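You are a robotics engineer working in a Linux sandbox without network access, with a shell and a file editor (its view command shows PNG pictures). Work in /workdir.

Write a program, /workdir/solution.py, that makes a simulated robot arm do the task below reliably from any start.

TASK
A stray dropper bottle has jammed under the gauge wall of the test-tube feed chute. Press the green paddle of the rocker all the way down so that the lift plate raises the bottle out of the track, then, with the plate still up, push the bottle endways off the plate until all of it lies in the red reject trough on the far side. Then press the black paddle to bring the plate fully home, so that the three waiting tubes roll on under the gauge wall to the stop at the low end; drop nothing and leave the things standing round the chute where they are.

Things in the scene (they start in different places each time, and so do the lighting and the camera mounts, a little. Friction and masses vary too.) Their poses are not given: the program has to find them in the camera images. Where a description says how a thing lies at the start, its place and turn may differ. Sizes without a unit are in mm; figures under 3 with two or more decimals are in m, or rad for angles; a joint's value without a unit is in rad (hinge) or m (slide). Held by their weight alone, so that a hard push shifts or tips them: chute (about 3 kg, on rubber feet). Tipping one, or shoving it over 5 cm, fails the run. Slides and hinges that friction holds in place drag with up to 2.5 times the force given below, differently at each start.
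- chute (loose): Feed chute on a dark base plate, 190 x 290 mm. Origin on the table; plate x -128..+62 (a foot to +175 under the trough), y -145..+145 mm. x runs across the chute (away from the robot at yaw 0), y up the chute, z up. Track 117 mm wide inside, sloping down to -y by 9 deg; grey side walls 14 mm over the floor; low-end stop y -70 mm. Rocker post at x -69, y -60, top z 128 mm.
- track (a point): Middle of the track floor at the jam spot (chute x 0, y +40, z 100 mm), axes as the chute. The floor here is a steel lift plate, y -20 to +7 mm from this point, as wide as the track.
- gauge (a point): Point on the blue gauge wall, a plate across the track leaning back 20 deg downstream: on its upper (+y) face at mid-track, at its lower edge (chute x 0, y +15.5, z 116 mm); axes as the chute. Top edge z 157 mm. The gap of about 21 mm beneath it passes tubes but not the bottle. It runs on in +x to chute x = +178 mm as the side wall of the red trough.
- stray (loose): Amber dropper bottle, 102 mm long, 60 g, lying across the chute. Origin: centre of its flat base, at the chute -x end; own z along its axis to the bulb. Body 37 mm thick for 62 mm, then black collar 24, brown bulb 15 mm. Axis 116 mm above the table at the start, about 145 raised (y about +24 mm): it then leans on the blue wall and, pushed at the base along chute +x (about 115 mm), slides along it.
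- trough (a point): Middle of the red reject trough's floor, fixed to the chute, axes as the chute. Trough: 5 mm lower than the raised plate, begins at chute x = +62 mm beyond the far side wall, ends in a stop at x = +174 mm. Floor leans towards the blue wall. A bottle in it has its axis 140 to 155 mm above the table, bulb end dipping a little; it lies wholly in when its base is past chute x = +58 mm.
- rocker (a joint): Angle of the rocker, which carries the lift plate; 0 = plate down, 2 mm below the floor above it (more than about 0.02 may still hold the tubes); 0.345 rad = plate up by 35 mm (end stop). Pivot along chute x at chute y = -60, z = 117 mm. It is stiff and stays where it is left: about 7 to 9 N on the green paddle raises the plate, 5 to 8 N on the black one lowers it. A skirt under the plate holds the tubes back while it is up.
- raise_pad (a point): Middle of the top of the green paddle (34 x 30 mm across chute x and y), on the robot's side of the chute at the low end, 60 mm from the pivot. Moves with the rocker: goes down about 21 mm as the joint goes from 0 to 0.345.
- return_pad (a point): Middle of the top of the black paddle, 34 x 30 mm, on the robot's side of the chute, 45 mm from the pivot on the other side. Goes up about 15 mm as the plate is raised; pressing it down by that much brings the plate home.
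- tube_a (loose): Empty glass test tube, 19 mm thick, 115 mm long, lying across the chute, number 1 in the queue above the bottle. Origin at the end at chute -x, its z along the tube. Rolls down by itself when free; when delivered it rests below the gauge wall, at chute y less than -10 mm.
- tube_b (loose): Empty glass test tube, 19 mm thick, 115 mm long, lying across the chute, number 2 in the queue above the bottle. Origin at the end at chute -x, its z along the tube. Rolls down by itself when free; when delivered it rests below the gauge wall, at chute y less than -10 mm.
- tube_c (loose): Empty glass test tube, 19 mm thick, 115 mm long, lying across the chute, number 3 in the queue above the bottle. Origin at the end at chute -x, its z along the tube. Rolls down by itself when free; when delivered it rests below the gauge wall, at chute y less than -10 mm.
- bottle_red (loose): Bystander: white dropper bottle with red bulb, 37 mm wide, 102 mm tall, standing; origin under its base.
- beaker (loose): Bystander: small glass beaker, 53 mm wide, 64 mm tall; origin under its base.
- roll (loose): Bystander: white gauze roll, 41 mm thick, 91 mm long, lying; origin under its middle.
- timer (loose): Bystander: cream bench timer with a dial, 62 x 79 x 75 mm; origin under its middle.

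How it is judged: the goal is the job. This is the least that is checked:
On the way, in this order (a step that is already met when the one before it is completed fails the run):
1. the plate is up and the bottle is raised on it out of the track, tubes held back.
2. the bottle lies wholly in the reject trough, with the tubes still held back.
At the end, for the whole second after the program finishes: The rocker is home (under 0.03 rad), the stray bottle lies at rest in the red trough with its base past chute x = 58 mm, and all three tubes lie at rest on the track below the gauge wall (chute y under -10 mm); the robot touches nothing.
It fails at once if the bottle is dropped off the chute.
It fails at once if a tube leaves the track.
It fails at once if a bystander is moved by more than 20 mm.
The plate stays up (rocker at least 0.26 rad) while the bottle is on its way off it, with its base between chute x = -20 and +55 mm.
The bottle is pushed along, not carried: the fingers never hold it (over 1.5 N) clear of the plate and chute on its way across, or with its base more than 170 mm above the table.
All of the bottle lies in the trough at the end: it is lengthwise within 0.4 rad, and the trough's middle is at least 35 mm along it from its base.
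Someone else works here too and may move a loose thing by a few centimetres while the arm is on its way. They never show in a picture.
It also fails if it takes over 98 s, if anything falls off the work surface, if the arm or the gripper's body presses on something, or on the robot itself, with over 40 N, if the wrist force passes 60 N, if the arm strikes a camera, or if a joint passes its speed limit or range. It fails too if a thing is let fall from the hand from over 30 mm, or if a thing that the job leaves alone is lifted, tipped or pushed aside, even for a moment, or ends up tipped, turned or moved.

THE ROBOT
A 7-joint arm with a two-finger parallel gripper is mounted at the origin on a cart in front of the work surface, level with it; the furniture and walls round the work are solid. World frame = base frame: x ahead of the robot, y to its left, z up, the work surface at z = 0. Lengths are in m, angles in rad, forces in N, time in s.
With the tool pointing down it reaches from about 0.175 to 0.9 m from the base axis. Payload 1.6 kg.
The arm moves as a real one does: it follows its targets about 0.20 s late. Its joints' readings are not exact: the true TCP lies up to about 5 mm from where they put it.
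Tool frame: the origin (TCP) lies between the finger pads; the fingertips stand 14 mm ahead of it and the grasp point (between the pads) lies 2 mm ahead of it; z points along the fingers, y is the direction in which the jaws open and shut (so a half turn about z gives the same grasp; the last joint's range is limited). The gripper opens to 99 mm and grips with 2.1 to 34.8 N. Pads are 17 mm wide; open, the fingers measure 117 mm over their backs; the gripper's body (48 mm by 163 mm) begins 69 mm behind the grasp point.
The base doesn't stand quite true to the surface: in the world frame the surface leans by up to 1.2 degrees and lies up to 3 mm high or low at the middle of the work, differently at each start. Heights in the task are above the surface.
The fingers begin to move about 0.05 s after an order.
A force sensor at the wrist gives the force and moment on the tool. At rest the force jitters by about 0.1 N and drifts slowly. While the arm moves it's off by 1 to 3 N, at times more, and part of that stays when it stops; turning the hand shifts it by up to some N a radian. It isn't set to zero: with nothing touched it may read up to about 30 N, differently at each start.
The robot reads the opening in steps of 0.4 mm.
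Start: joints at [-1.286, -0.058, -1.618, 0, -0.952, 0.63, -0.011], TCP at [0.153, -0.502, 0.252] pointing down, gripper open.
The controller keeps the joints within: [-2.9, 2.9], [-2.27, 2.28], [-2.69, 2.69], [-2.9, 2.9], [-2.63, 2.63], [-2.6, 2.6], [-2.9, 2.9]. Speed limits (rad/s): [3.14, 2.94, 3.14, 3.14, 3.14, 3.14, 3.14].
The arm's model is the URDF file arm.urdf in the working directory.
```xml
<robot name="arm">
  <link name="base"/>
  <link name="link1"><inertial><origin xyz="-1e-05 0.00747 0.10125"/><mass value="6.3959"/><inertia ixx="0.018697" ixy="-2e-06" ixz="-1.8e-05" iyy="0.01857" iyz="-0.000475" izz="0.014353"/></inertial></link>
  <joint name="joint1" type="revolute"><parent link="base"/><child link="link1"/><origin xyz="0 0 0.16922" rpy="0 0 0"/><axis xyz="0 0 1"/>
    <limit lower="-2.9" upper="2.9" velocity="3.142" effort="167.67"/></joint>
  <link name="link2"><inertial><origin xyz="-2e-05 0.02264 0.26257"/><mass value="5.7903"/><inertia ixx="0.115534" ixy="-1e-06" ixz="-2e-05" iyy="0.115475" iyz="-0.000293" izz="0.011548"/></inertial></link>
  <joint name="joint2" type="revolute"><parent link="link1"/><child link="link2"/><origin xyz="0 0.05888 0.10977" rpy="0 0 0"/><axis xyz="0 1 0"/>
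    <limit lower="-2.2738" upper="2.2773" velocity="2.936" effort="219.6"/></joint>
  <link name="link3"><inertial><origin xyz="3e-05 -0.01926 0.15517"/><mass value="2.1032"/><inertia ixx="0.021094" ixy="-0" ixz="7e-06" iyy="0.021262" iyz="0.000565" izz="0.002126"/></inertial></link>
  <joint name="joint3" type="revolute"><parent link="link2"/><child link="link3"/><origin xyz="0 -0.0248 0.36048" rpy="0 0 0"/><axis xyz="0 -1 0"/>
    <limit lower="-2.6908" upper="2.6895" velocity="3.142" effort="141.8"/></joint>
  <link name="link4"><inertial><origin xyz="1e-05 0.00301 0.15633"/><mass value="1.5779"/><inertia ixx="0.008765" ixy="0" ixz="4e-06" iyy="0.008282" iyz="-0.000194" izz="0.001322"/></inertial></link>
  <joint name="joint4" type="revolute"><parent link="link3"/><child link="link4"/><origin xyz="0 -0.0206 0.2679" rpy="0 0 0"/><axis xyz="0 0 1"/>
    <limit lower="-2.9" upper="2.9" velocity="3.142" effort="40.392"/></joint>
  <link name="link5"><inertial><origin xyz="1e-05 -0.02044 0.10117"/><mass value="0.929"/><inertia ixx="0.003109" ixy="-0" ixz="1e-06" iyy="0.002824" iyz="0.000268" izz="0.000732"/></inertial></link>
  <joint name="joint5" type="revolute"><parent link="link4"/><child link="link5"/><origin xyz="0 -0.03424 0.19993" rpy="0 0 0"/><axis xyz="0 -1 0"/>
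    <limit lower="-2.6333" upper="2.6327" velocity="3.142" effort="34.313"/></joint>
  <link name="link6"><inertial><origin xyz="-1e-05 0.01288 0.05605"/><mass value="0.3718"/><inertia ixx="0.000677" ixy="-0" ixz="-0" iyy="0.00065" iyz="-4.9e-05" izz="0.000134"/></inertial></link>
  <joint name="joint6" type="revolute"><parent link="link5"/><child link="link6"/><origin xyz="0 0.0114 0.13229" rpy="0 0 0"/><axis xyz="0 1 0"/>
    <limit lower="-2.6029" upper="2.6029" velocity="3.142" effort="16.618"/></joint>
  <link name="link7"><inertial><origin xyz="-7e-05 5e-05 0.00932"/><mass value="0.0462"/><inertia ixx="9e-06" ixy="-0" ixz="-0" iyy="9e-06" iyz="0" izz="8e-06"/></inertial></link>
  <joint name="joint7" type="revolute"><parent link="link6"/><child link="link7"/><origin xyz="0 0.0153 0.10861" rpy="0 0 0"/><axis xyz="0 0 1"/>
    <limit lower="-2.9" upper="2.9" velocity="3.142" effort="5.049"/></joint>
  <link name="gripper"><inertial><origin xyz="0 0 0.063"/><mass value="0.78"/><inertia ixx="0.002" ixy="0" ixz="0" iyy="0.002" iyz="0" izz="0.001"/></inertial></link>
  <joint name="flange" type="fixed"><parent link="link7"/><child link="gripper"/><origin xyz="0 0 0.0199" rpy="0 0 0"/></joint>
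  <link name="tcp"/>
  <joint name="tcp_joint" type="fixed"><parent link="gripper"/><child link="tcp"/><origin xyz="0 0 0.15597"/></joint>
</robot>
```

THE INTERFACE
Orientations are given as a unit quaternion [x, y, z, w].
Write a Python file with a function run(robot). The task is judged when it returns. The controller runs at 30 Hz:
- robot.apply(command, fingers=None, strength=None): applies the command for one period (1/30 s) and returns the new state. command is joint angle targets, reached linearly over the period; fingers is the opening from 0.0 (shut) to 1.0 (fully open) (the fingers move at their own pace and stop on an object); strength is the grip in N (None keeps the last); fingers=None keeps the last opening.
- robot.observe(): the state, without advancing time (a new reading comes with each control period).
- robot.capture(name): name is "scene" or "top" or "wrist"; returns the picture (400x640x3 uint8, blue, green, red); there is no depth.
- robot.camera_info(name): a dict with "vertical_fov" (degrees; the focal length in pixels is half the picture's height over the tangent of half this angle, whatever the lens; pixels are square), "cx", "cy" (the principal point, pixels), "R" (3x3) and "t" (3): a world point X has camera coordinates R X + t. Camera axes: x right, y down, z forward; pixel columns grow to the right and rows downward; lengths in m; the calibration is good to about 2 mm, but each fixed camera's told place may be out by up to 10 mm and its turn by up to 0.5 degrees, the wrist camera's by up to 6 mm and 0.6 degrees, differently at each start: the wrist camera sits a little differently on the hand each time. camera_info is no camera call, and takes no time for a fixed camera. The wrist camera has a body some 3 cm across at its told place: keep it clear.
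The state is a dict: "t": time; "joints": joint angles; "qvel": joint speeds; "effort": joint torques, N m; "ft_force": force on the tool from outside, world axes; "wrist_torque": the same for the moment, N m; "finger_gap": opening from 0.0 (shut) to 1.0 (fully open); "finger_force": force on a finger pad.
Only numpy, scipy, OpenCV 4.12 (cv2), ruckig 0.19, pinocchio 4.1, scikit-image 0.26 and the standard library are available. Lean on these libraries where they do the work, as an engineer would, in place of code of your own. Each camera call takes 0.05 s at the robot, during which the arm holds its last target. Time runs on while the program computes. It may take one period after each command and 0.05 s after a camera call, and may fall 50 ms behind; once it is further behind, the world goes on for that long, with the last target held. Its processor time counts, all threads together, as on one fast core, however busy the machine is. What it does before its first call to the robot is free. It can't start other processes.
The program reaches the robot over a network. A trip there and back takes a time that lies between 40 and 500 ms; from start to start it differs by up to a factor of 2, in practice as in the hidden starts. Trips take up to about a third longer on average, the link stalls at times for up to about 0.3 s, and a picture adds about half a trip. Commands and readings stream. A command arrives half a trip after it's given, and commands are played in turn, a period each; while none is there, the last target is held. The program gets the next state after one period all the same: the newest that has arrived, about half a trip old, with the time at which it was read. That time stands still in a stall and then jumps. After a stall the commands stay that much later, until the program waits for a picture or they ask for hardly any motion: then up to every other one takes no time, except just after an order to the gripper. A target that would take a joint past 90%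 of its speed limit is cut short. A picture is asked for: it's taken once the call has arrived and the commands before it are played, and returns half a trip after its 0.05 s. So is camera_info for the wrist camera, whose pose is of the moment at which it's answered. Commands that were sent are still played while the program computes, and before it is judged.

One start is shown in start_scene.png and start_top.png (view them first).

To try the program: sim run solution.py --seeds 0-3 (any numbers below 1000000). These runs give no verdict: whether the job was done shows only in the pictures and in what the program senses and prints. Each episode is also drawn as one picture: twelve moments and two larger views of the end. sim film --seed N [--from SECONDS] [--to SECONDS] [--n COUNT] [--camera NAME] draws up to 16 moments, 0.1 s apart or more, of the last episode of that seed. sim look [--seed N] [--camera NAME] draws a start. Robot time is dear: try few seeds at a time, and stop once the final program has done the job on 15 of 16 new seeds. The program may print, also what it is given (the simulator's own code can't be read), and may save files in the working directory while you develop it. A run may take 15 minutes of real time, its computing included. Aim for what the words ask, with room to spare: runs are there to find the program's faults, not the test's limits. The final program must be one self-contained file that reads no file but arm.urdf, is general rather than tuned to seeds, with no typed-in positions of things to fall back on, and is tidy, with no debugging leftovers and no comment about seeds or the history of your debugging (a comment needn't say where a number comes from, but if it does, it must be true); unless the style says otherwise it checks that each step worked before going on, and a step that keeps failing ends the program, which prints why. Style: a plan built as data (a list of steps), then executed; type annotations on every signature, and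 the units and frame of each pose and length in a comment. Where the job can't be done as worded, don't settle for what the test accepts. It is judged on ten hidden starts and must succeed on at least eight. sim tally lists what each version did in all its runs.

View /workdir/start_scene.png

View /workdir/start_top.png

```bash
cd /workdir; ls -la; sim --help; nproc; python3 --version
```

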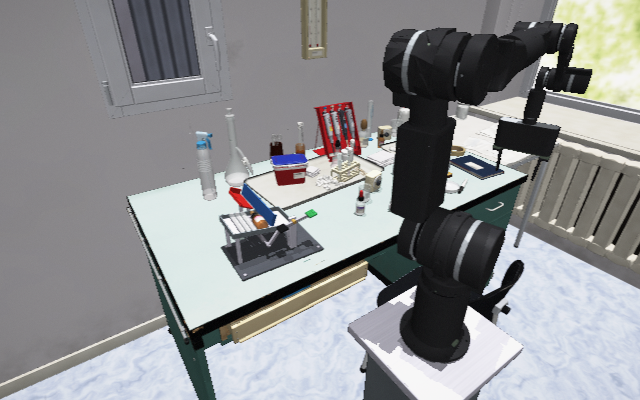

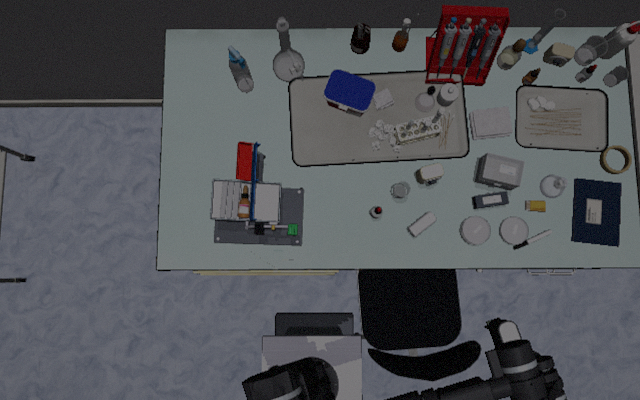

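```text
total 780
drwxr-xr-x  3 agent agent   4096 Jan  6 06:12 .
drwxr-xr-x 23 root  root    4096 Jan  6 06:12 ..
-rw-r--r--  1 agent agent   3472 Jan  1  1970 arm.urdf
drwxr-xr-x  2 agent agent   4096 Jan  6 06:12 pics
-rw-r--r--  1 agent agent 362993 Jan  1  1970 start_scene.png
-rw-r--r--  1 agent agent 416789 Jan  1  1970 start_top.png
usage: sim [-h] {run,look,film,tally} ...

positional arguments:
  {run,look,film,tally}

options:
  -h, --help            show this help message and exit
4
Python 3.13.15
```

```bash
cd /workdir; for c in run look film tally; do sim $c --help; done; ls pics; python3 -c "
import cv2
a=cv2.imread('start_top.png')[130:260,190:330]; b=cv2.imread('start_scene.png')[165:295,200:340]
cv2.imwrite('z.png',cv2.hconcat([cv2.resize(a,None,fx=5,fy=5,interpolation=cv2.INTER_CUBIC),cv2.resize(b,None,fx=5,fy=5,interpolation=cv2.INTER_CUBIC)]))"
```

View /workdir/z.png

```text
usage: sim run [-h] [--seeds SEEDS] [--film] program

positional arguments:
  program

options:
  -h, --help     show this help message and exit
  --seeds SEEDS
  --film
usage: sim look [-h] [--seed SEED] [--camera CAMERA]

options:
  -h, --help       show this help message and exit
  --seed SEED
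  --camera CAMERA
usage: sim film [-h] [--seed SEED] [--from START] [--to STOP] [--n N]
                [--camera CAMERA]

options:
  -h, --help       show this help message and exit
  --seed SEED
  --from START
  --to STOP
  --n N
  --camera CAMERA
usage: sim tally [-h] [program]

positional arguments:
  program

options:
  -h, --help  show this help message and exit
```

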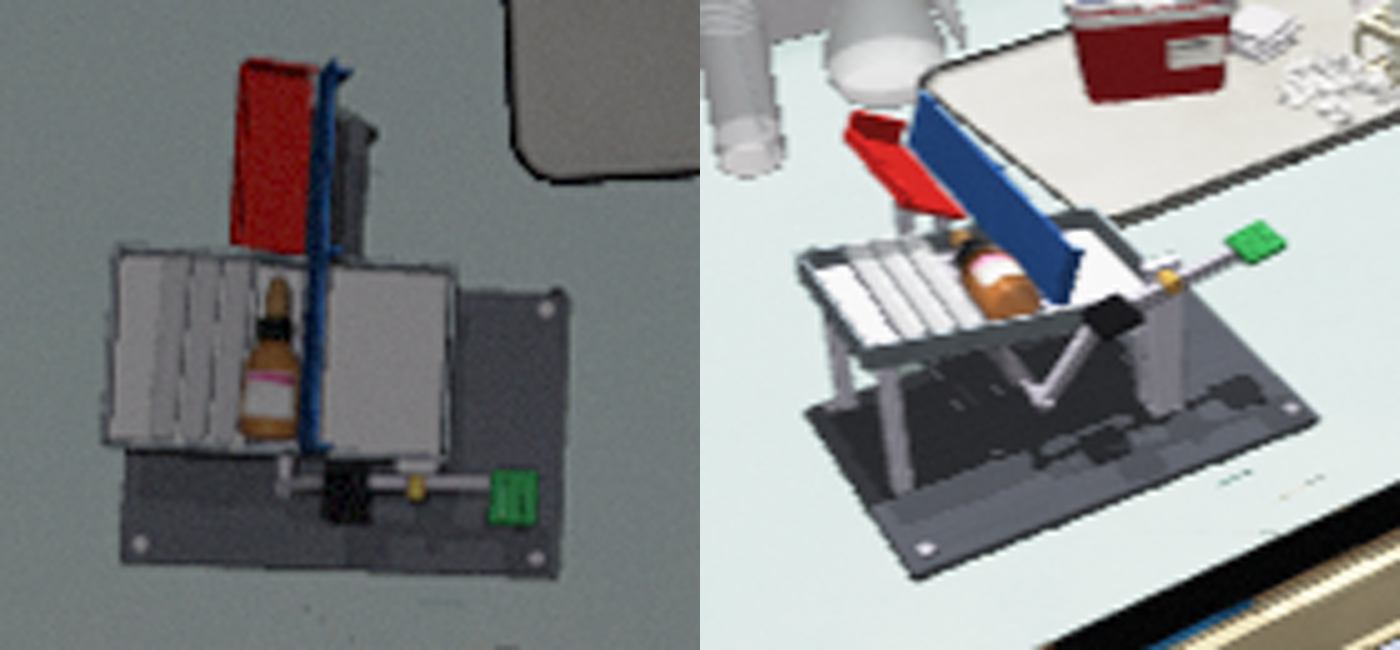

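```bash
cd /workdir; for s in 1 2 3 4 5 6 7 8; do sim look --seed $s --camera top; done; sim look --seed 1 --camera wrist; sim look --seed 1; ls pics
```

```text
picture: /workdir/pics/look_1.png
picture: /workdir/pics/look_2.png
picture: /workdir/pics/look_3.png
picture: /workdir/pics/look_4.png
picture: /workdir/pics/look_5.png
picture: /workdir/pics/look_6.png
picture: /workdir/pics/look_7.png
picture: /workdir/pics/look_8.png
picture: /workdir/pics/look_9.png
picture: /workdir/pics/look_10.png
look_1.png
look_10.png
look_2.png
look_3.png
look_4.png
look_5.png
look_6.png
look_7.png
look_8.png
look_9.png
```

```bash
cd /workdir; python3 -c "
import cv2
im=[cv2.imread(f'pics/look_{i}.png') for i in range(1,11)]
print([i.shape for i in im])
im=[cv2.resize(i,(640,400)) for i in im]
cv2.imwrite('z.png',cv2.vconcat([cv2.hconcat(im[i:i+2]) for i in range(0,10,2)]))"
```

View /workdir/z.png

```text
[(400, 640, 3), (400, 640, 3), (400, 640, 3), (400, 640, 3), (400, 640, 3), (400, 640, 3), (400, 640, 3), (400, 640, 3), (400, 640, 3), (400, 640, 3)]
```

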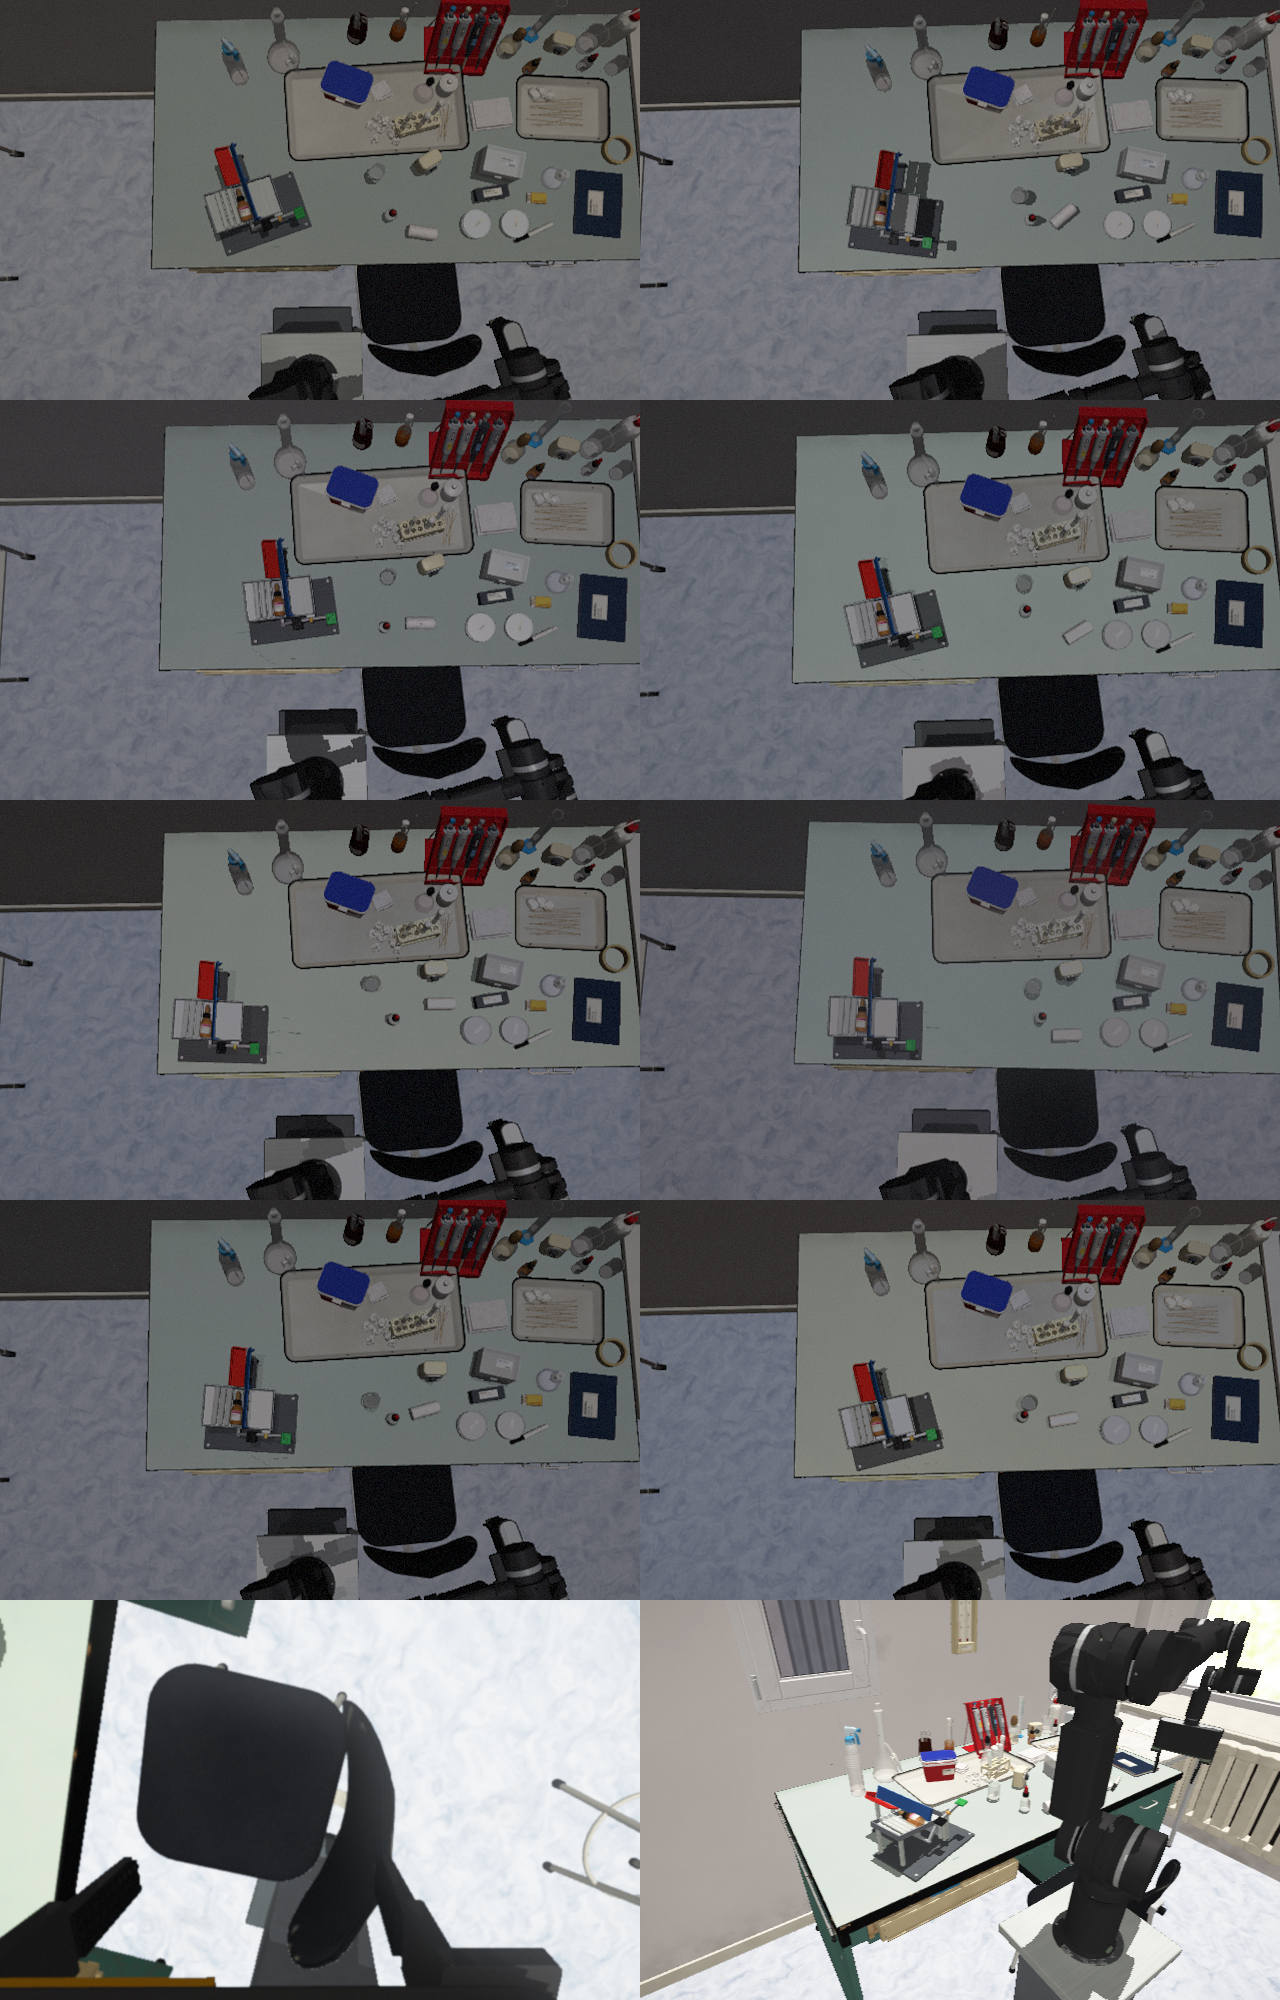

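```bash
cd /workdir; mkdir -p d; cat > probe0.py <<'E'
import numpy as np, pinocchio as pin, cv2, pickle
np.set_printoptions(precision=4,suppress=True)
def run(robot):
    m=pin.buildModelFromUrdf('arm.urdf'); d=m.createData(); f=m.getFrameId('tcp')
    s=robot.observe(); print(s)
    q=np.array(s['joints']); pin.framesForwardKinematics(m,d,q); T=d.oMf[f].homogeneous; print(T)
    out={}
    for n in ('top','scene','wrist'):
        c=robot.camera_info(n); R=np.array(c['R']);t=np.array(c['t']); print(n,c,-R.T@t)
        out[n]=(c,robot.capture(n)); print(robot.observe()['t'])
    C=np.eye(4);C[:3,:3]=R.T;C[:3,3]=-R.T@t; print(np.linalg.inv(T)@C)
    for i in range(45):
        s=robot.apply(q,fingers=0.0)
        if i%5==0: print(s['t'],s['finger_gap'],s['ft_force'],s['finger_force'])
    cv2.imwrite('d/closed.png',robot.capture('wrist'))
    pickle.dump(out,open('d/p0.pkl','wb'))
E
sim run probe0.py --seeds 1
```

```text
seed 1: ran (4.83 s)
  peaks (forces smoothed over 0.04 s; joint_speed as a share of its limit): {'wrist_N': 0.02, 'joint_speed': 0.0}
  printed:
    {'t': 0.0, 'joints': array([-1.2863, -0.0576, -1.6177,  0.0001, -0.952 ,  0.6298, -0.0113]), 'qvel': array([-0.0029, -0.0002,  0.0037,  0.0029,  0.0021,  0.0022,  0.0015]), 'effort': array([  0.2825, -20.414 ,  22.3722,  -0.4749,   1.5122,   0.0011,
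             0.0155]), 'ft_force': array([ 0.8356, -5.2595, -2.3945]), 'wrist_torque': array([-0.0631, -0.0131, -0.0107]), 'finger_force': 0.0, 'finger_gap': 0.9991525423728813}
    [[-0.2915  0.9566 -0.      0.153 ]
     [ 0.9566  0.2915  0.0003 -0.5021]
     [ 0.0003  0.0001 -1.      0.2525]
     [ 0.      0.      0.      1.    ]]
    top {'vertical_fov': 43.47297065200952, 'cx': 318.2275350033771, 'cy': 205.90061546583746, 'R': array([[-0.019 , -0.9998,  0.0019],
           [-0.9956,  0.0188, -0.0923],
           [ 0.0922, -0.0036, -0.9957]]), 't': array([-0.0071,  0.5435,  1.5791])} [ 0.3954 -0.0116  1.6225]
    0.3083
    scene {'vertical_fov': 57.506432036049624, 'cx': 319.9606143739087, 'cy': 199.49533677414408, 'R': array([[-0.5496, -0.8354,  0.0034],
           [-0.4381,  0.2848, -0.8526],
           [ 0.7113, -0.4701, -0.5225]]), 't': array([0.3163, 0.336 , 0.8919])} [-0.3134  0.5878  0.7515]
    0.675
    wrist {'vertical_fov': 54.87488621504183, 'cx': 317.8437969762232, 'cy': 196.0066345305234, 'R': array([[-0.9567, -0.2912, -0.0004],
           [-0.2798,  0.919 ,  0.2776],
           [-0.0805,  0.2657, -0.9607]]), 't': array([-0.021 ,  0.4659,  0.5396])} [ 0.1537 -0.5777  0.389 ]
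    1.4167
    [[ 0.0004  0.9608  0.2773 -0.0724]
     [-1.      0.0003  0.0004 -0.0214]
     [ 0.0003 -0.2773  0.9608 -0.1366]
     [ 0.      0.      0.      1.    ]]
    1.4417 0.9991525423728813 [ 0.8009 -5.2466 -2.2956] 0.0
    1.6583 0.9991525423728813 [ 1.0432 -5.3592 -2.6524] 0.0
    1.825 0.9079600484261502 [ 0.7173 -5.19   -2.517 ] 0.0
    1.9833 0.5075060532687652 [ 0.8548 -5.2628 -2.3936] 0.0
    2.1333 0.10308716707021791 [ 0.7808 -5.1936 -2.2509] 0.0
    2.2833 0.003964891041162228 [ 1.0483 -5.2001 -2.4113] 0.0
    2.4833 0.003964891041162228 [ 0.742  -5.0456 -2.5749] 0.0
    2.6333 0.003964891041162228 [ 0.7948 -5.3787 -2.3602] 0.0
    2.8167 0.003964891041162228 [ 0.682  -5.3837 -2.2634] 0.0
seed 1 drawn, picture: /workdir/pics/film_1_1.png
1 run
```

View /workdir/d/closed.png

View /workdir/pics/film_1_1.png

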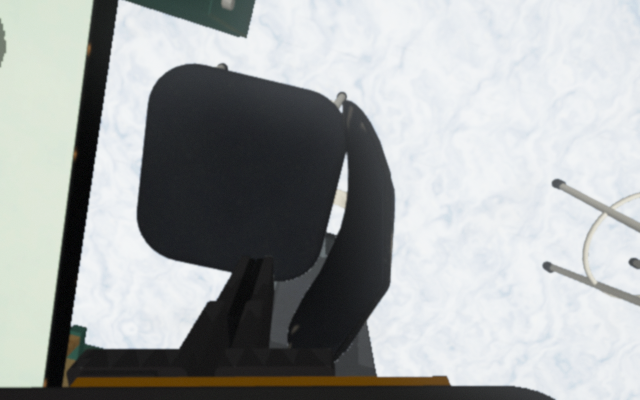

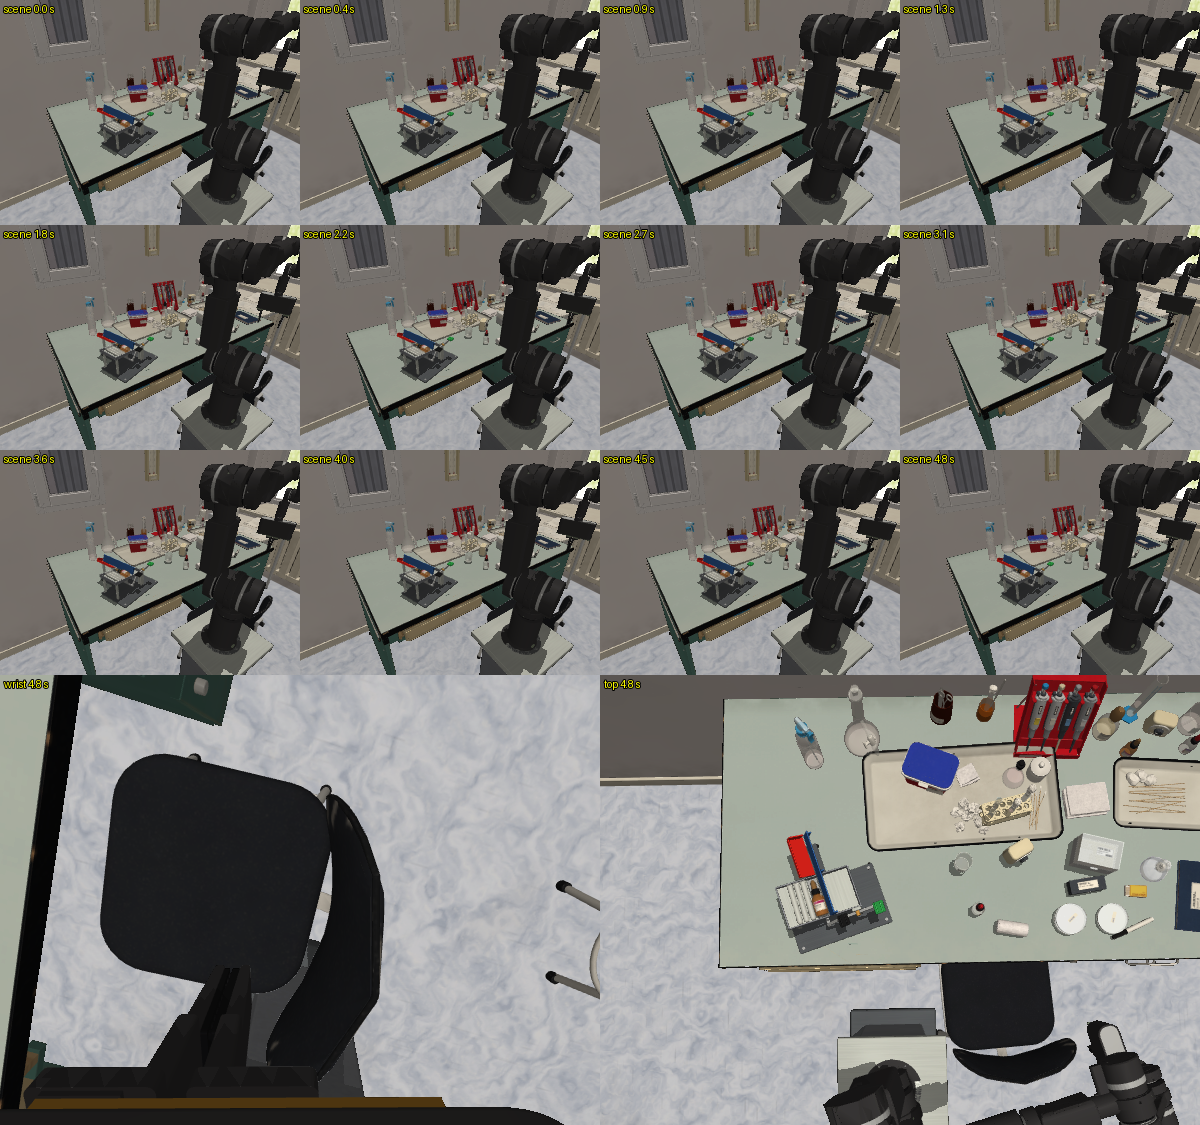

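```bash
cd /workdir; cat > lib.py <<'E'
import numpy as np, pinocchio as pin, cv2, pickle
from scipy.spatial.transform import Rotation as Rot
np.set_printoptions(precision=4,suppress=True,linewidth=150)
m=pin.buildModelFromUrdf('arm.urdf'); d=m.createData(); F=m.getFrameId('tcp')
def fk(q):
    pin.framesForwardKinematics(m,d,np.asarray(q)); return d.oMf[F].homogeneous.copy()
def ik(T,q,rest):
    q=q.copy()
    for i in range(200):
        C=fk(q); e=np.r_[T[:3,3]-C[:3,3],pin.log3(T[:3,:3]@C[:3,:3].T)]
        J=pin.computeFrameJacobian(m,d,q,F,pin.LOCAL_WORLD_ALIGNED)
        P=J.T@np.linalg.inv(J@J.T+1e-5*np.eye(6)); dq=P@e+0.3*(np.eye(7)-P@J)@((rest-q)*np.array([0,1,1,1,1,1,0]))*(i<60)
        q+=dq*min(1,0.2/(np.abs(dq).max()+1e-9))
    return q
def pose(p,yaw,tilt=0):
    T=np.eye(4);T[:3,:3]=Rot.from_euler('z',yaw).as_matrix()@Rot.from_euler('y',-tilt).as_matrix()@np.diag([-1,1,-1]);T[:3,3]=p;return T
def ray(c,uv,z):
    f=200/np.tan(np.radians(c['vertical_fov'])/2);R=np.array(c['R']);o=-R.T@c['t']
    v=R.T@np.array([(uv[0]-c['cx'])/f,(uv[1]-c['cy'])/f,1]);return o+v*(z-o[2])/v[2]
def goto(robot,q0,q1,v=0.9,fingers=None):
    n=int(30*max(0.7,1.9*np.abs(q1-q0).max()/v))
    for i in range(1,n+1):
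        s=i/n;s=s**3*(10-15*s+6*s*s);robot.apply(q0+(q1-q0)*s,fingers=fingers)
    for i in range(15): st=robot.apply(q1)
    return q1
E
python3 - <<'E'
import sys; sys.path.insert(0,'/workdir')
from lib import *
o=pickle.load(open('d/p0.pkl','rb'));c,im=o['top']
h=cv2.cvtColor(im,cv2.COLOR_BGR2HSV)
for n,lo,hi in(('g',(50,120,40),(85,255,255)),('b',(100,150,25),(115,255,255)),('r',(0,170,40),(6,255,255))):
    N,l,s,ce=cv2.connectedComponentsWithStats(cv2.inRange(h,lo,hi))
    for i in range(1,N):
        if s[i,4]>20: print(n,s[i],ray(c,ce[i],0.135),np.median(h[l==i],0))
q=np.array([-1.286,-0.058,-1.618,0,-0.952,0.63,-0.011])
for p,y in (((0.45,0.2,0.35),0.3),((0.4,0.1,0.14),0.3),((0.6,0.2,0.14),0.3)):
  print(ik(pose(p,y),q+[1.6,0,0,0,0,0,0],q))
E
```

```text
g [293 207  13  13 111] [0.5142 0.0408 0.135 ] [ 67. 169.  90.]
b [451   6   5   6  22] [ 1.1393 -0.4454  0.135 ] [101.  185.   89.5]
b [524  33  14  10  65] [ 1.0394 -0.6794  0.135 ] [101. 190. 106.]
b [330  62  13  13  55] [ 0.9561 -0.0797  0.135 ] [115. 192.  93.]
b [344  65  10   9  28] [ 0.9521 -0.1157  0.135 ] [115.  194.5  94. ]
b [323  71  12  14  59] [ 0.9205 -0.0556  0.135 ] [115. 194.  94.]
b [335  71  37  31 351] [ 0.9004 -0.1299  0.135 ] [115. 193.  95.]
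b [326  86   8   7  26] [ 0.8922 -0.0582  0.135 ] [115. 195.  95.]
b [230 143  30  77 302] [0.6131 0.2062 0.135 ] [108. 190.  46.]
r [440   0  22  15  79] [ 1.149  -0.4415  0.135 ] [  0. 238.  69.]
r [470   1  13  16  52] [ 1.138  -0.5134  0.135 ] [  0.  243.5  64. ]
r [482   0  17  14  51] [ 1.1427 -0.5612  0.135 ] [  1. 239.  66.]
r [462   3   6   9  21] [ 1.1461 -0.4799  0.135 ] [  0. 228.  67.]
r [496   3  12  19  62] [ 1.1282 -0.5986  0.135 ] [  1.  230.5  61.5]
r [435  17   9  10  31] [ 1.0959 -0.3999  0.135 ] [  0. 233.  63.]
r [432  27  10  13  41] [ 1.0625 -0.3906  0.135 ] [  1. 239.  64.]
r [475  32   7  16  29] [ 1.0327 -0.5187  0.135 ] [  0. 240.  66.]
r [427  36  11  19  69] [ 1.0182 -0.3761  0.135 ] [  1. 247.  64.]
r [485  43  11  14  33] [ 1.0039 -0.554   0.135 ] [  1. 237.  48.]
r [443  47   9  17  48] [ 0.9928 -0.4216  0.135 ] [  0. 249.  66.]
r [469  53   8  14  32] [ 0.9758 -0.4989  0.135 ] [  0.  237.5  66.5]
r [425  54  12   9  37] [ 0.9778 -0.3681  0.135 ] [  0. 233.  66.]
r [453  57   8   8  25] [ 0.9718 -0.4491  0.135 ] [  1. 247.  65.]
r [214 147  26  39 515] [0.6579 0.2558 0.135 ] [  1. 217. 126.]
[ 0.4062 -0.153  -1.5159 -0.     -1.0347  0.744   0.1062]
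[ 0.2306 -0.2896 -2.0307  0.     -0.9788  0.4218 -0.0694]
[ 0.3124  0.2819 -1.4837  0.     -0.79    0.5861  0.0124]
```

```bash
cd /workdir; cat > probe1.py <<'E'
from lib import *
def run(robot):
    q=np.array(robot.observe()['joints']); rest=q.copy()
    out=[]
    yaw=0.31;o=np.array([0.56,0.18,0]);Rz=Rot.from_euler('z',yaw).as_matrix()
    q=goto(robot,q,ik(pose((0.2,-0.47,0.36),-1.28),q,rest),fingers=0.0)
    q=goto(robot,q,q+[1.5,0,0,0,0,0,0])
    V=[((0,0,.33),0,0),((0,0,.33),1.0,0),((0,0,.33),-1.0,0),((-.06,0,.25),0,.5),((0.0,0.0,.25),1.57,.5),((0.0,0.0,.25),-1.57,.5),
       ((-.09,-.12,.2),0,0),((-.09,-.015,.2),0,0),((-.08,.025,.2),0,.3),((0.06,.025,.21),0,.3),((0.06,.025,.25),0,0)]
    for i,(p,y,t) in enumerate(V):
        q=goto(robot,q,ik(pose(o+Rz@p,yaw+y,t),q,rest))
        im=robot.capture('wrist');c=robot.camera_info('wrist');s=robot.observe()
        out.append((c,im,s));cv2.imwrite(f'd/v{i}.png',im)
        C=np.eye(4);C[:3,:3]=c['R'].T;C[:3,3]=-c['R'].T@c['t']
        print(s['t'],(np.linalg.inv(fk(s['joints']))@C)[:3].ravel(),s['joints']-q,s['ft_force'])
    pickle.dump(out,open('d/p1.pkl','wb'))
E
sim run probe1.py --seeds 1; python3 -c "
import cv2
im=[cv2.imread(f'd/v{i}.png') for i in range(11)];im.append(im[0]*0)
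cv2.imwrite('z.png',cv2.vconcat([cv2.hconcat(im[i:i+3]) for i in range(0,12,3)]))"
```

View /workdir/z.png

```text
seed 1: stopped at 0.00 s: the program stopped with an error, or used up its computing time (0.0 s)
  peaks (forces smoothed over 0.04 s; joint_speed as a share of its limit): {'wrist_N': 0.0, 'joint_speed': 0.0}
  printed:
    Traceback (most recent call last):
      File "/workdir/probe1.py", line 1, in <module>
        from lib import *
    ModuleNotFoundError: No module named 'lib'
1 run
[ WARN:0@0.027] global loadsave.cpp:275 findDecoder imread_('d/v0.png'): can't open/read file: check file path/integrity
[ WARN:0@0.027] global loadsave.cpp:275 findDecoder imread_('d/v1.png'): can't open/read file: check file path/integrity
[ WARN:0@0.027] global loadsave.cpp:275 findDecoder imread_('d/v2.png'): can't open/read file: check file path/integrity
[ WARN:0@0.027] global loadsave.cpp:275 findDecoder imread_('d/v3.png'): can't open/read file: check file path/integrity
[ WARN:0@0.027] global loadsave.cpp:275 findDecoder imread_('d/v4.png'): can't open/read file: check file path/integrity
[ WARN:0@0.027] global loadsave.cpp:275 findDecoder imread_('d/v5.png'): can't open/read file: check file path/integrity
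[ WARN:0@0.027] global loadsave.cpp:275 findDecoder imread_('d/v6.png'): can't open/read file: check file path/integrity
[ WARN:0@0.027] global loadsave.cpp:275 findDecoder imread_('d/v7.png'): can't open/read file: check file path/integrity
[ WARN:0@0.027] global loadsave.cpp:275 findDecoder imread_('d/v8.png'): can't open/read file: check file path/integrity
[ WARN:0@0.027] global loadsave.cpp:275 findDecoder imread_('d/v9.png'): can't open/read file: check file path/integrity
[ WARN:0@0.027] global loadsave.cpp:275 findDecoder imread_('d/v10.png'): can't open/read file: check file path/integrity
Traceback (most recent call last):
  File "<string>", line 3, in <module>
    im=[cv2.imread(f'd/v{i}.png') for i in range(11)];im.append(im[0]*0)
                                                                ~~~~~^~
TypeError: unsupported operand type(s) for *: 'NoneType' and 'int'
```

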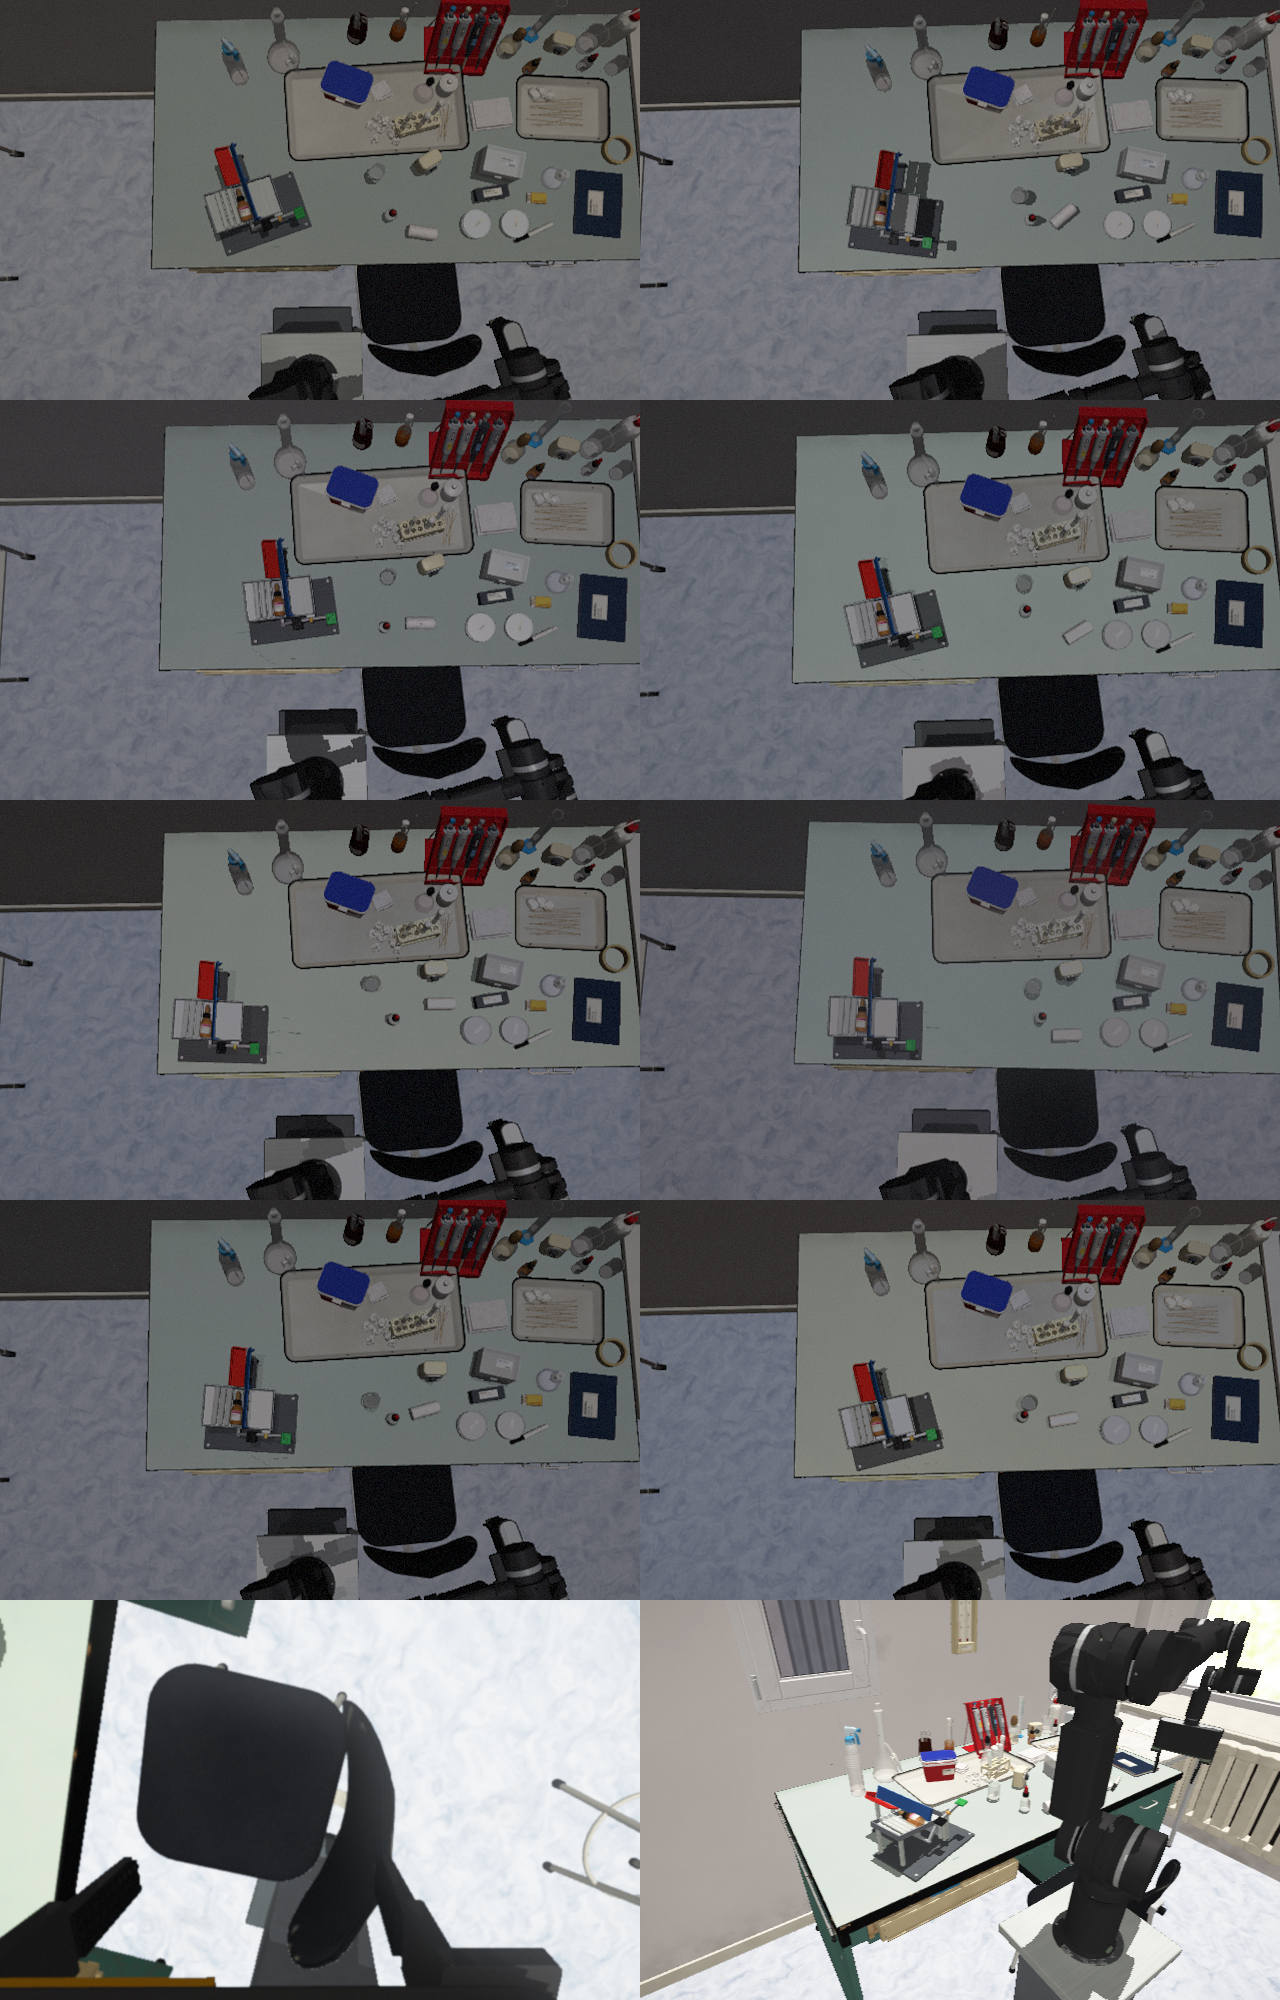

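```bash
cd /workdir; (cat lib.py; tail -n +2 probe1.py) > p.py; sim run p.py --seeds 1; python3 -c "
import cv2
im=[cv2.imread(f'd/v{i}.png') for i in range(11)];im.append(im[0]*0)
cv2.imwrite('z.png',cv2.vconcat([cv2.hconcat(im[i:i+3]) for i in range(0,12,3)]))"
```

View /workdir/z.png

```text
seed 1: ran (47.75 s)
  peaks (forces smoothed over 0.04 s; joint_speed as a share of its limit): {'wrist_N': 1.02, 'joint_speed': 0.29}
  printed:
    6.5917 [ 0.0004  0.9608  0.2774 -0.0724 -1.      0.0003  0.0004 -0.0214  0.0003 -0.2774  0.9608 -0.1365] [ 0.     -0.0002 -0.0001  0.0001 -0.      0.     -0.    ] [ 1.7049  1.6969 -2.4901]
    9.9333 [ 0.0004  0.9608  0.2774 -0.0724 -1.      0.0003  0.0004 -0.0214  0.0003 -0.2774  0.9608 -0.1366] [ 0. -0. -0. -0. -0.  0. -0.] [-2.2974  3.7756 -2.2881]
    15.35 [ 0.0004  0.9608  0.2774 -0.0724 -1.      0.0003  0.0004 -0.0214  0.0003 -0.2774  0.9608 -0.1365] [-0.0001 -0.      0.     -0.     -0.      0.      0.    ] [ 2.539  -2.8523 -2.2046]
    18.6667 [ 0.0004  0.9608  0.2774 -0.0724 -1.      0.0003  0.0004 -0.0214  0.0003 -0.2774  0.9608 -0.1366] [-0.  0.  0. -0.  0.  0. -0.] [-0.4492  0.8648 -0.7051]
    23.775 [ 0.0004  0.9608  0.2774 -0.0724 -1.      0.0003  0.0004 -0.0214  0.0003 -0.2774  0.9608 -0.1365] [ 0. -0. -0. -0.  0. -0. -0.] [-4.3643  0.5114 -0.4094]
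    32.8917 [ 0.0004  0.9608  0.2774 -0.0724 -1.      0.0003  0.0004 -0.0214  0.0003 -0.2774  0.9608 -0.1366] [-0.  0.  0.  0. -0.  0.  0.] [ 0.1831 -2.8693 -0.4314]
    38.575 [ 0.0004  0.9608  0.2774 -0.0724 -1.      0.0003  0.0004 -0.0214  0.0003 -0.2774  0.9608 -0.1366] [ 0.  0.  0. -0.  0. -0. -0.] [ 2.0651  1.784  -2.0931]
    40.5333 [ 0.0004  0.9608  0.2774 -0.0724 -1.      0.0003  0.0004 -0.0214  0.0003 -0.2774  0.9608 -0.1365] [-0.0003  0.0002  0.      0.0002  0.     -0.      0.    ] [ 1.6363  1.6628 -2.1524]
    42.4417 [ 0.0004  0.9608  0.2774 -0.0724 -1.      0.0003  0.0004 -0.0214  0.0003 -0.2774  0.9608 -0.1365] [-0.      0.0002  0.0001 -0.     -0.      0.      0.    ] [ 0.269   1.1336 -0.8922]
    44.3833 [ 0.0004  0.9608  0.2774 -0.0724 -1.      0.0002  0.0004 -0.0214  0.0003 -0.2774  0.9608 -0.1366] [-0.     -0.0002 -0.0001 -0.     -0.     -0.      0.    ] [ 0.4361  1.2972 -1.0305]
    46.325 [ 0.0004  0.9608  0.2774 -0.0724 -1.      0.0003  0.0004 -0.0214  0.0003 -0.2774  0.9608 -0.1365] [ 0.     -0.0002 -0.0002  0.      0.     -0.      0.    ] [ 1.3733  1.7093 -2.3229]
seed 1 drawn, picture: /workdir/pics/film_3_1.png
1 run
```

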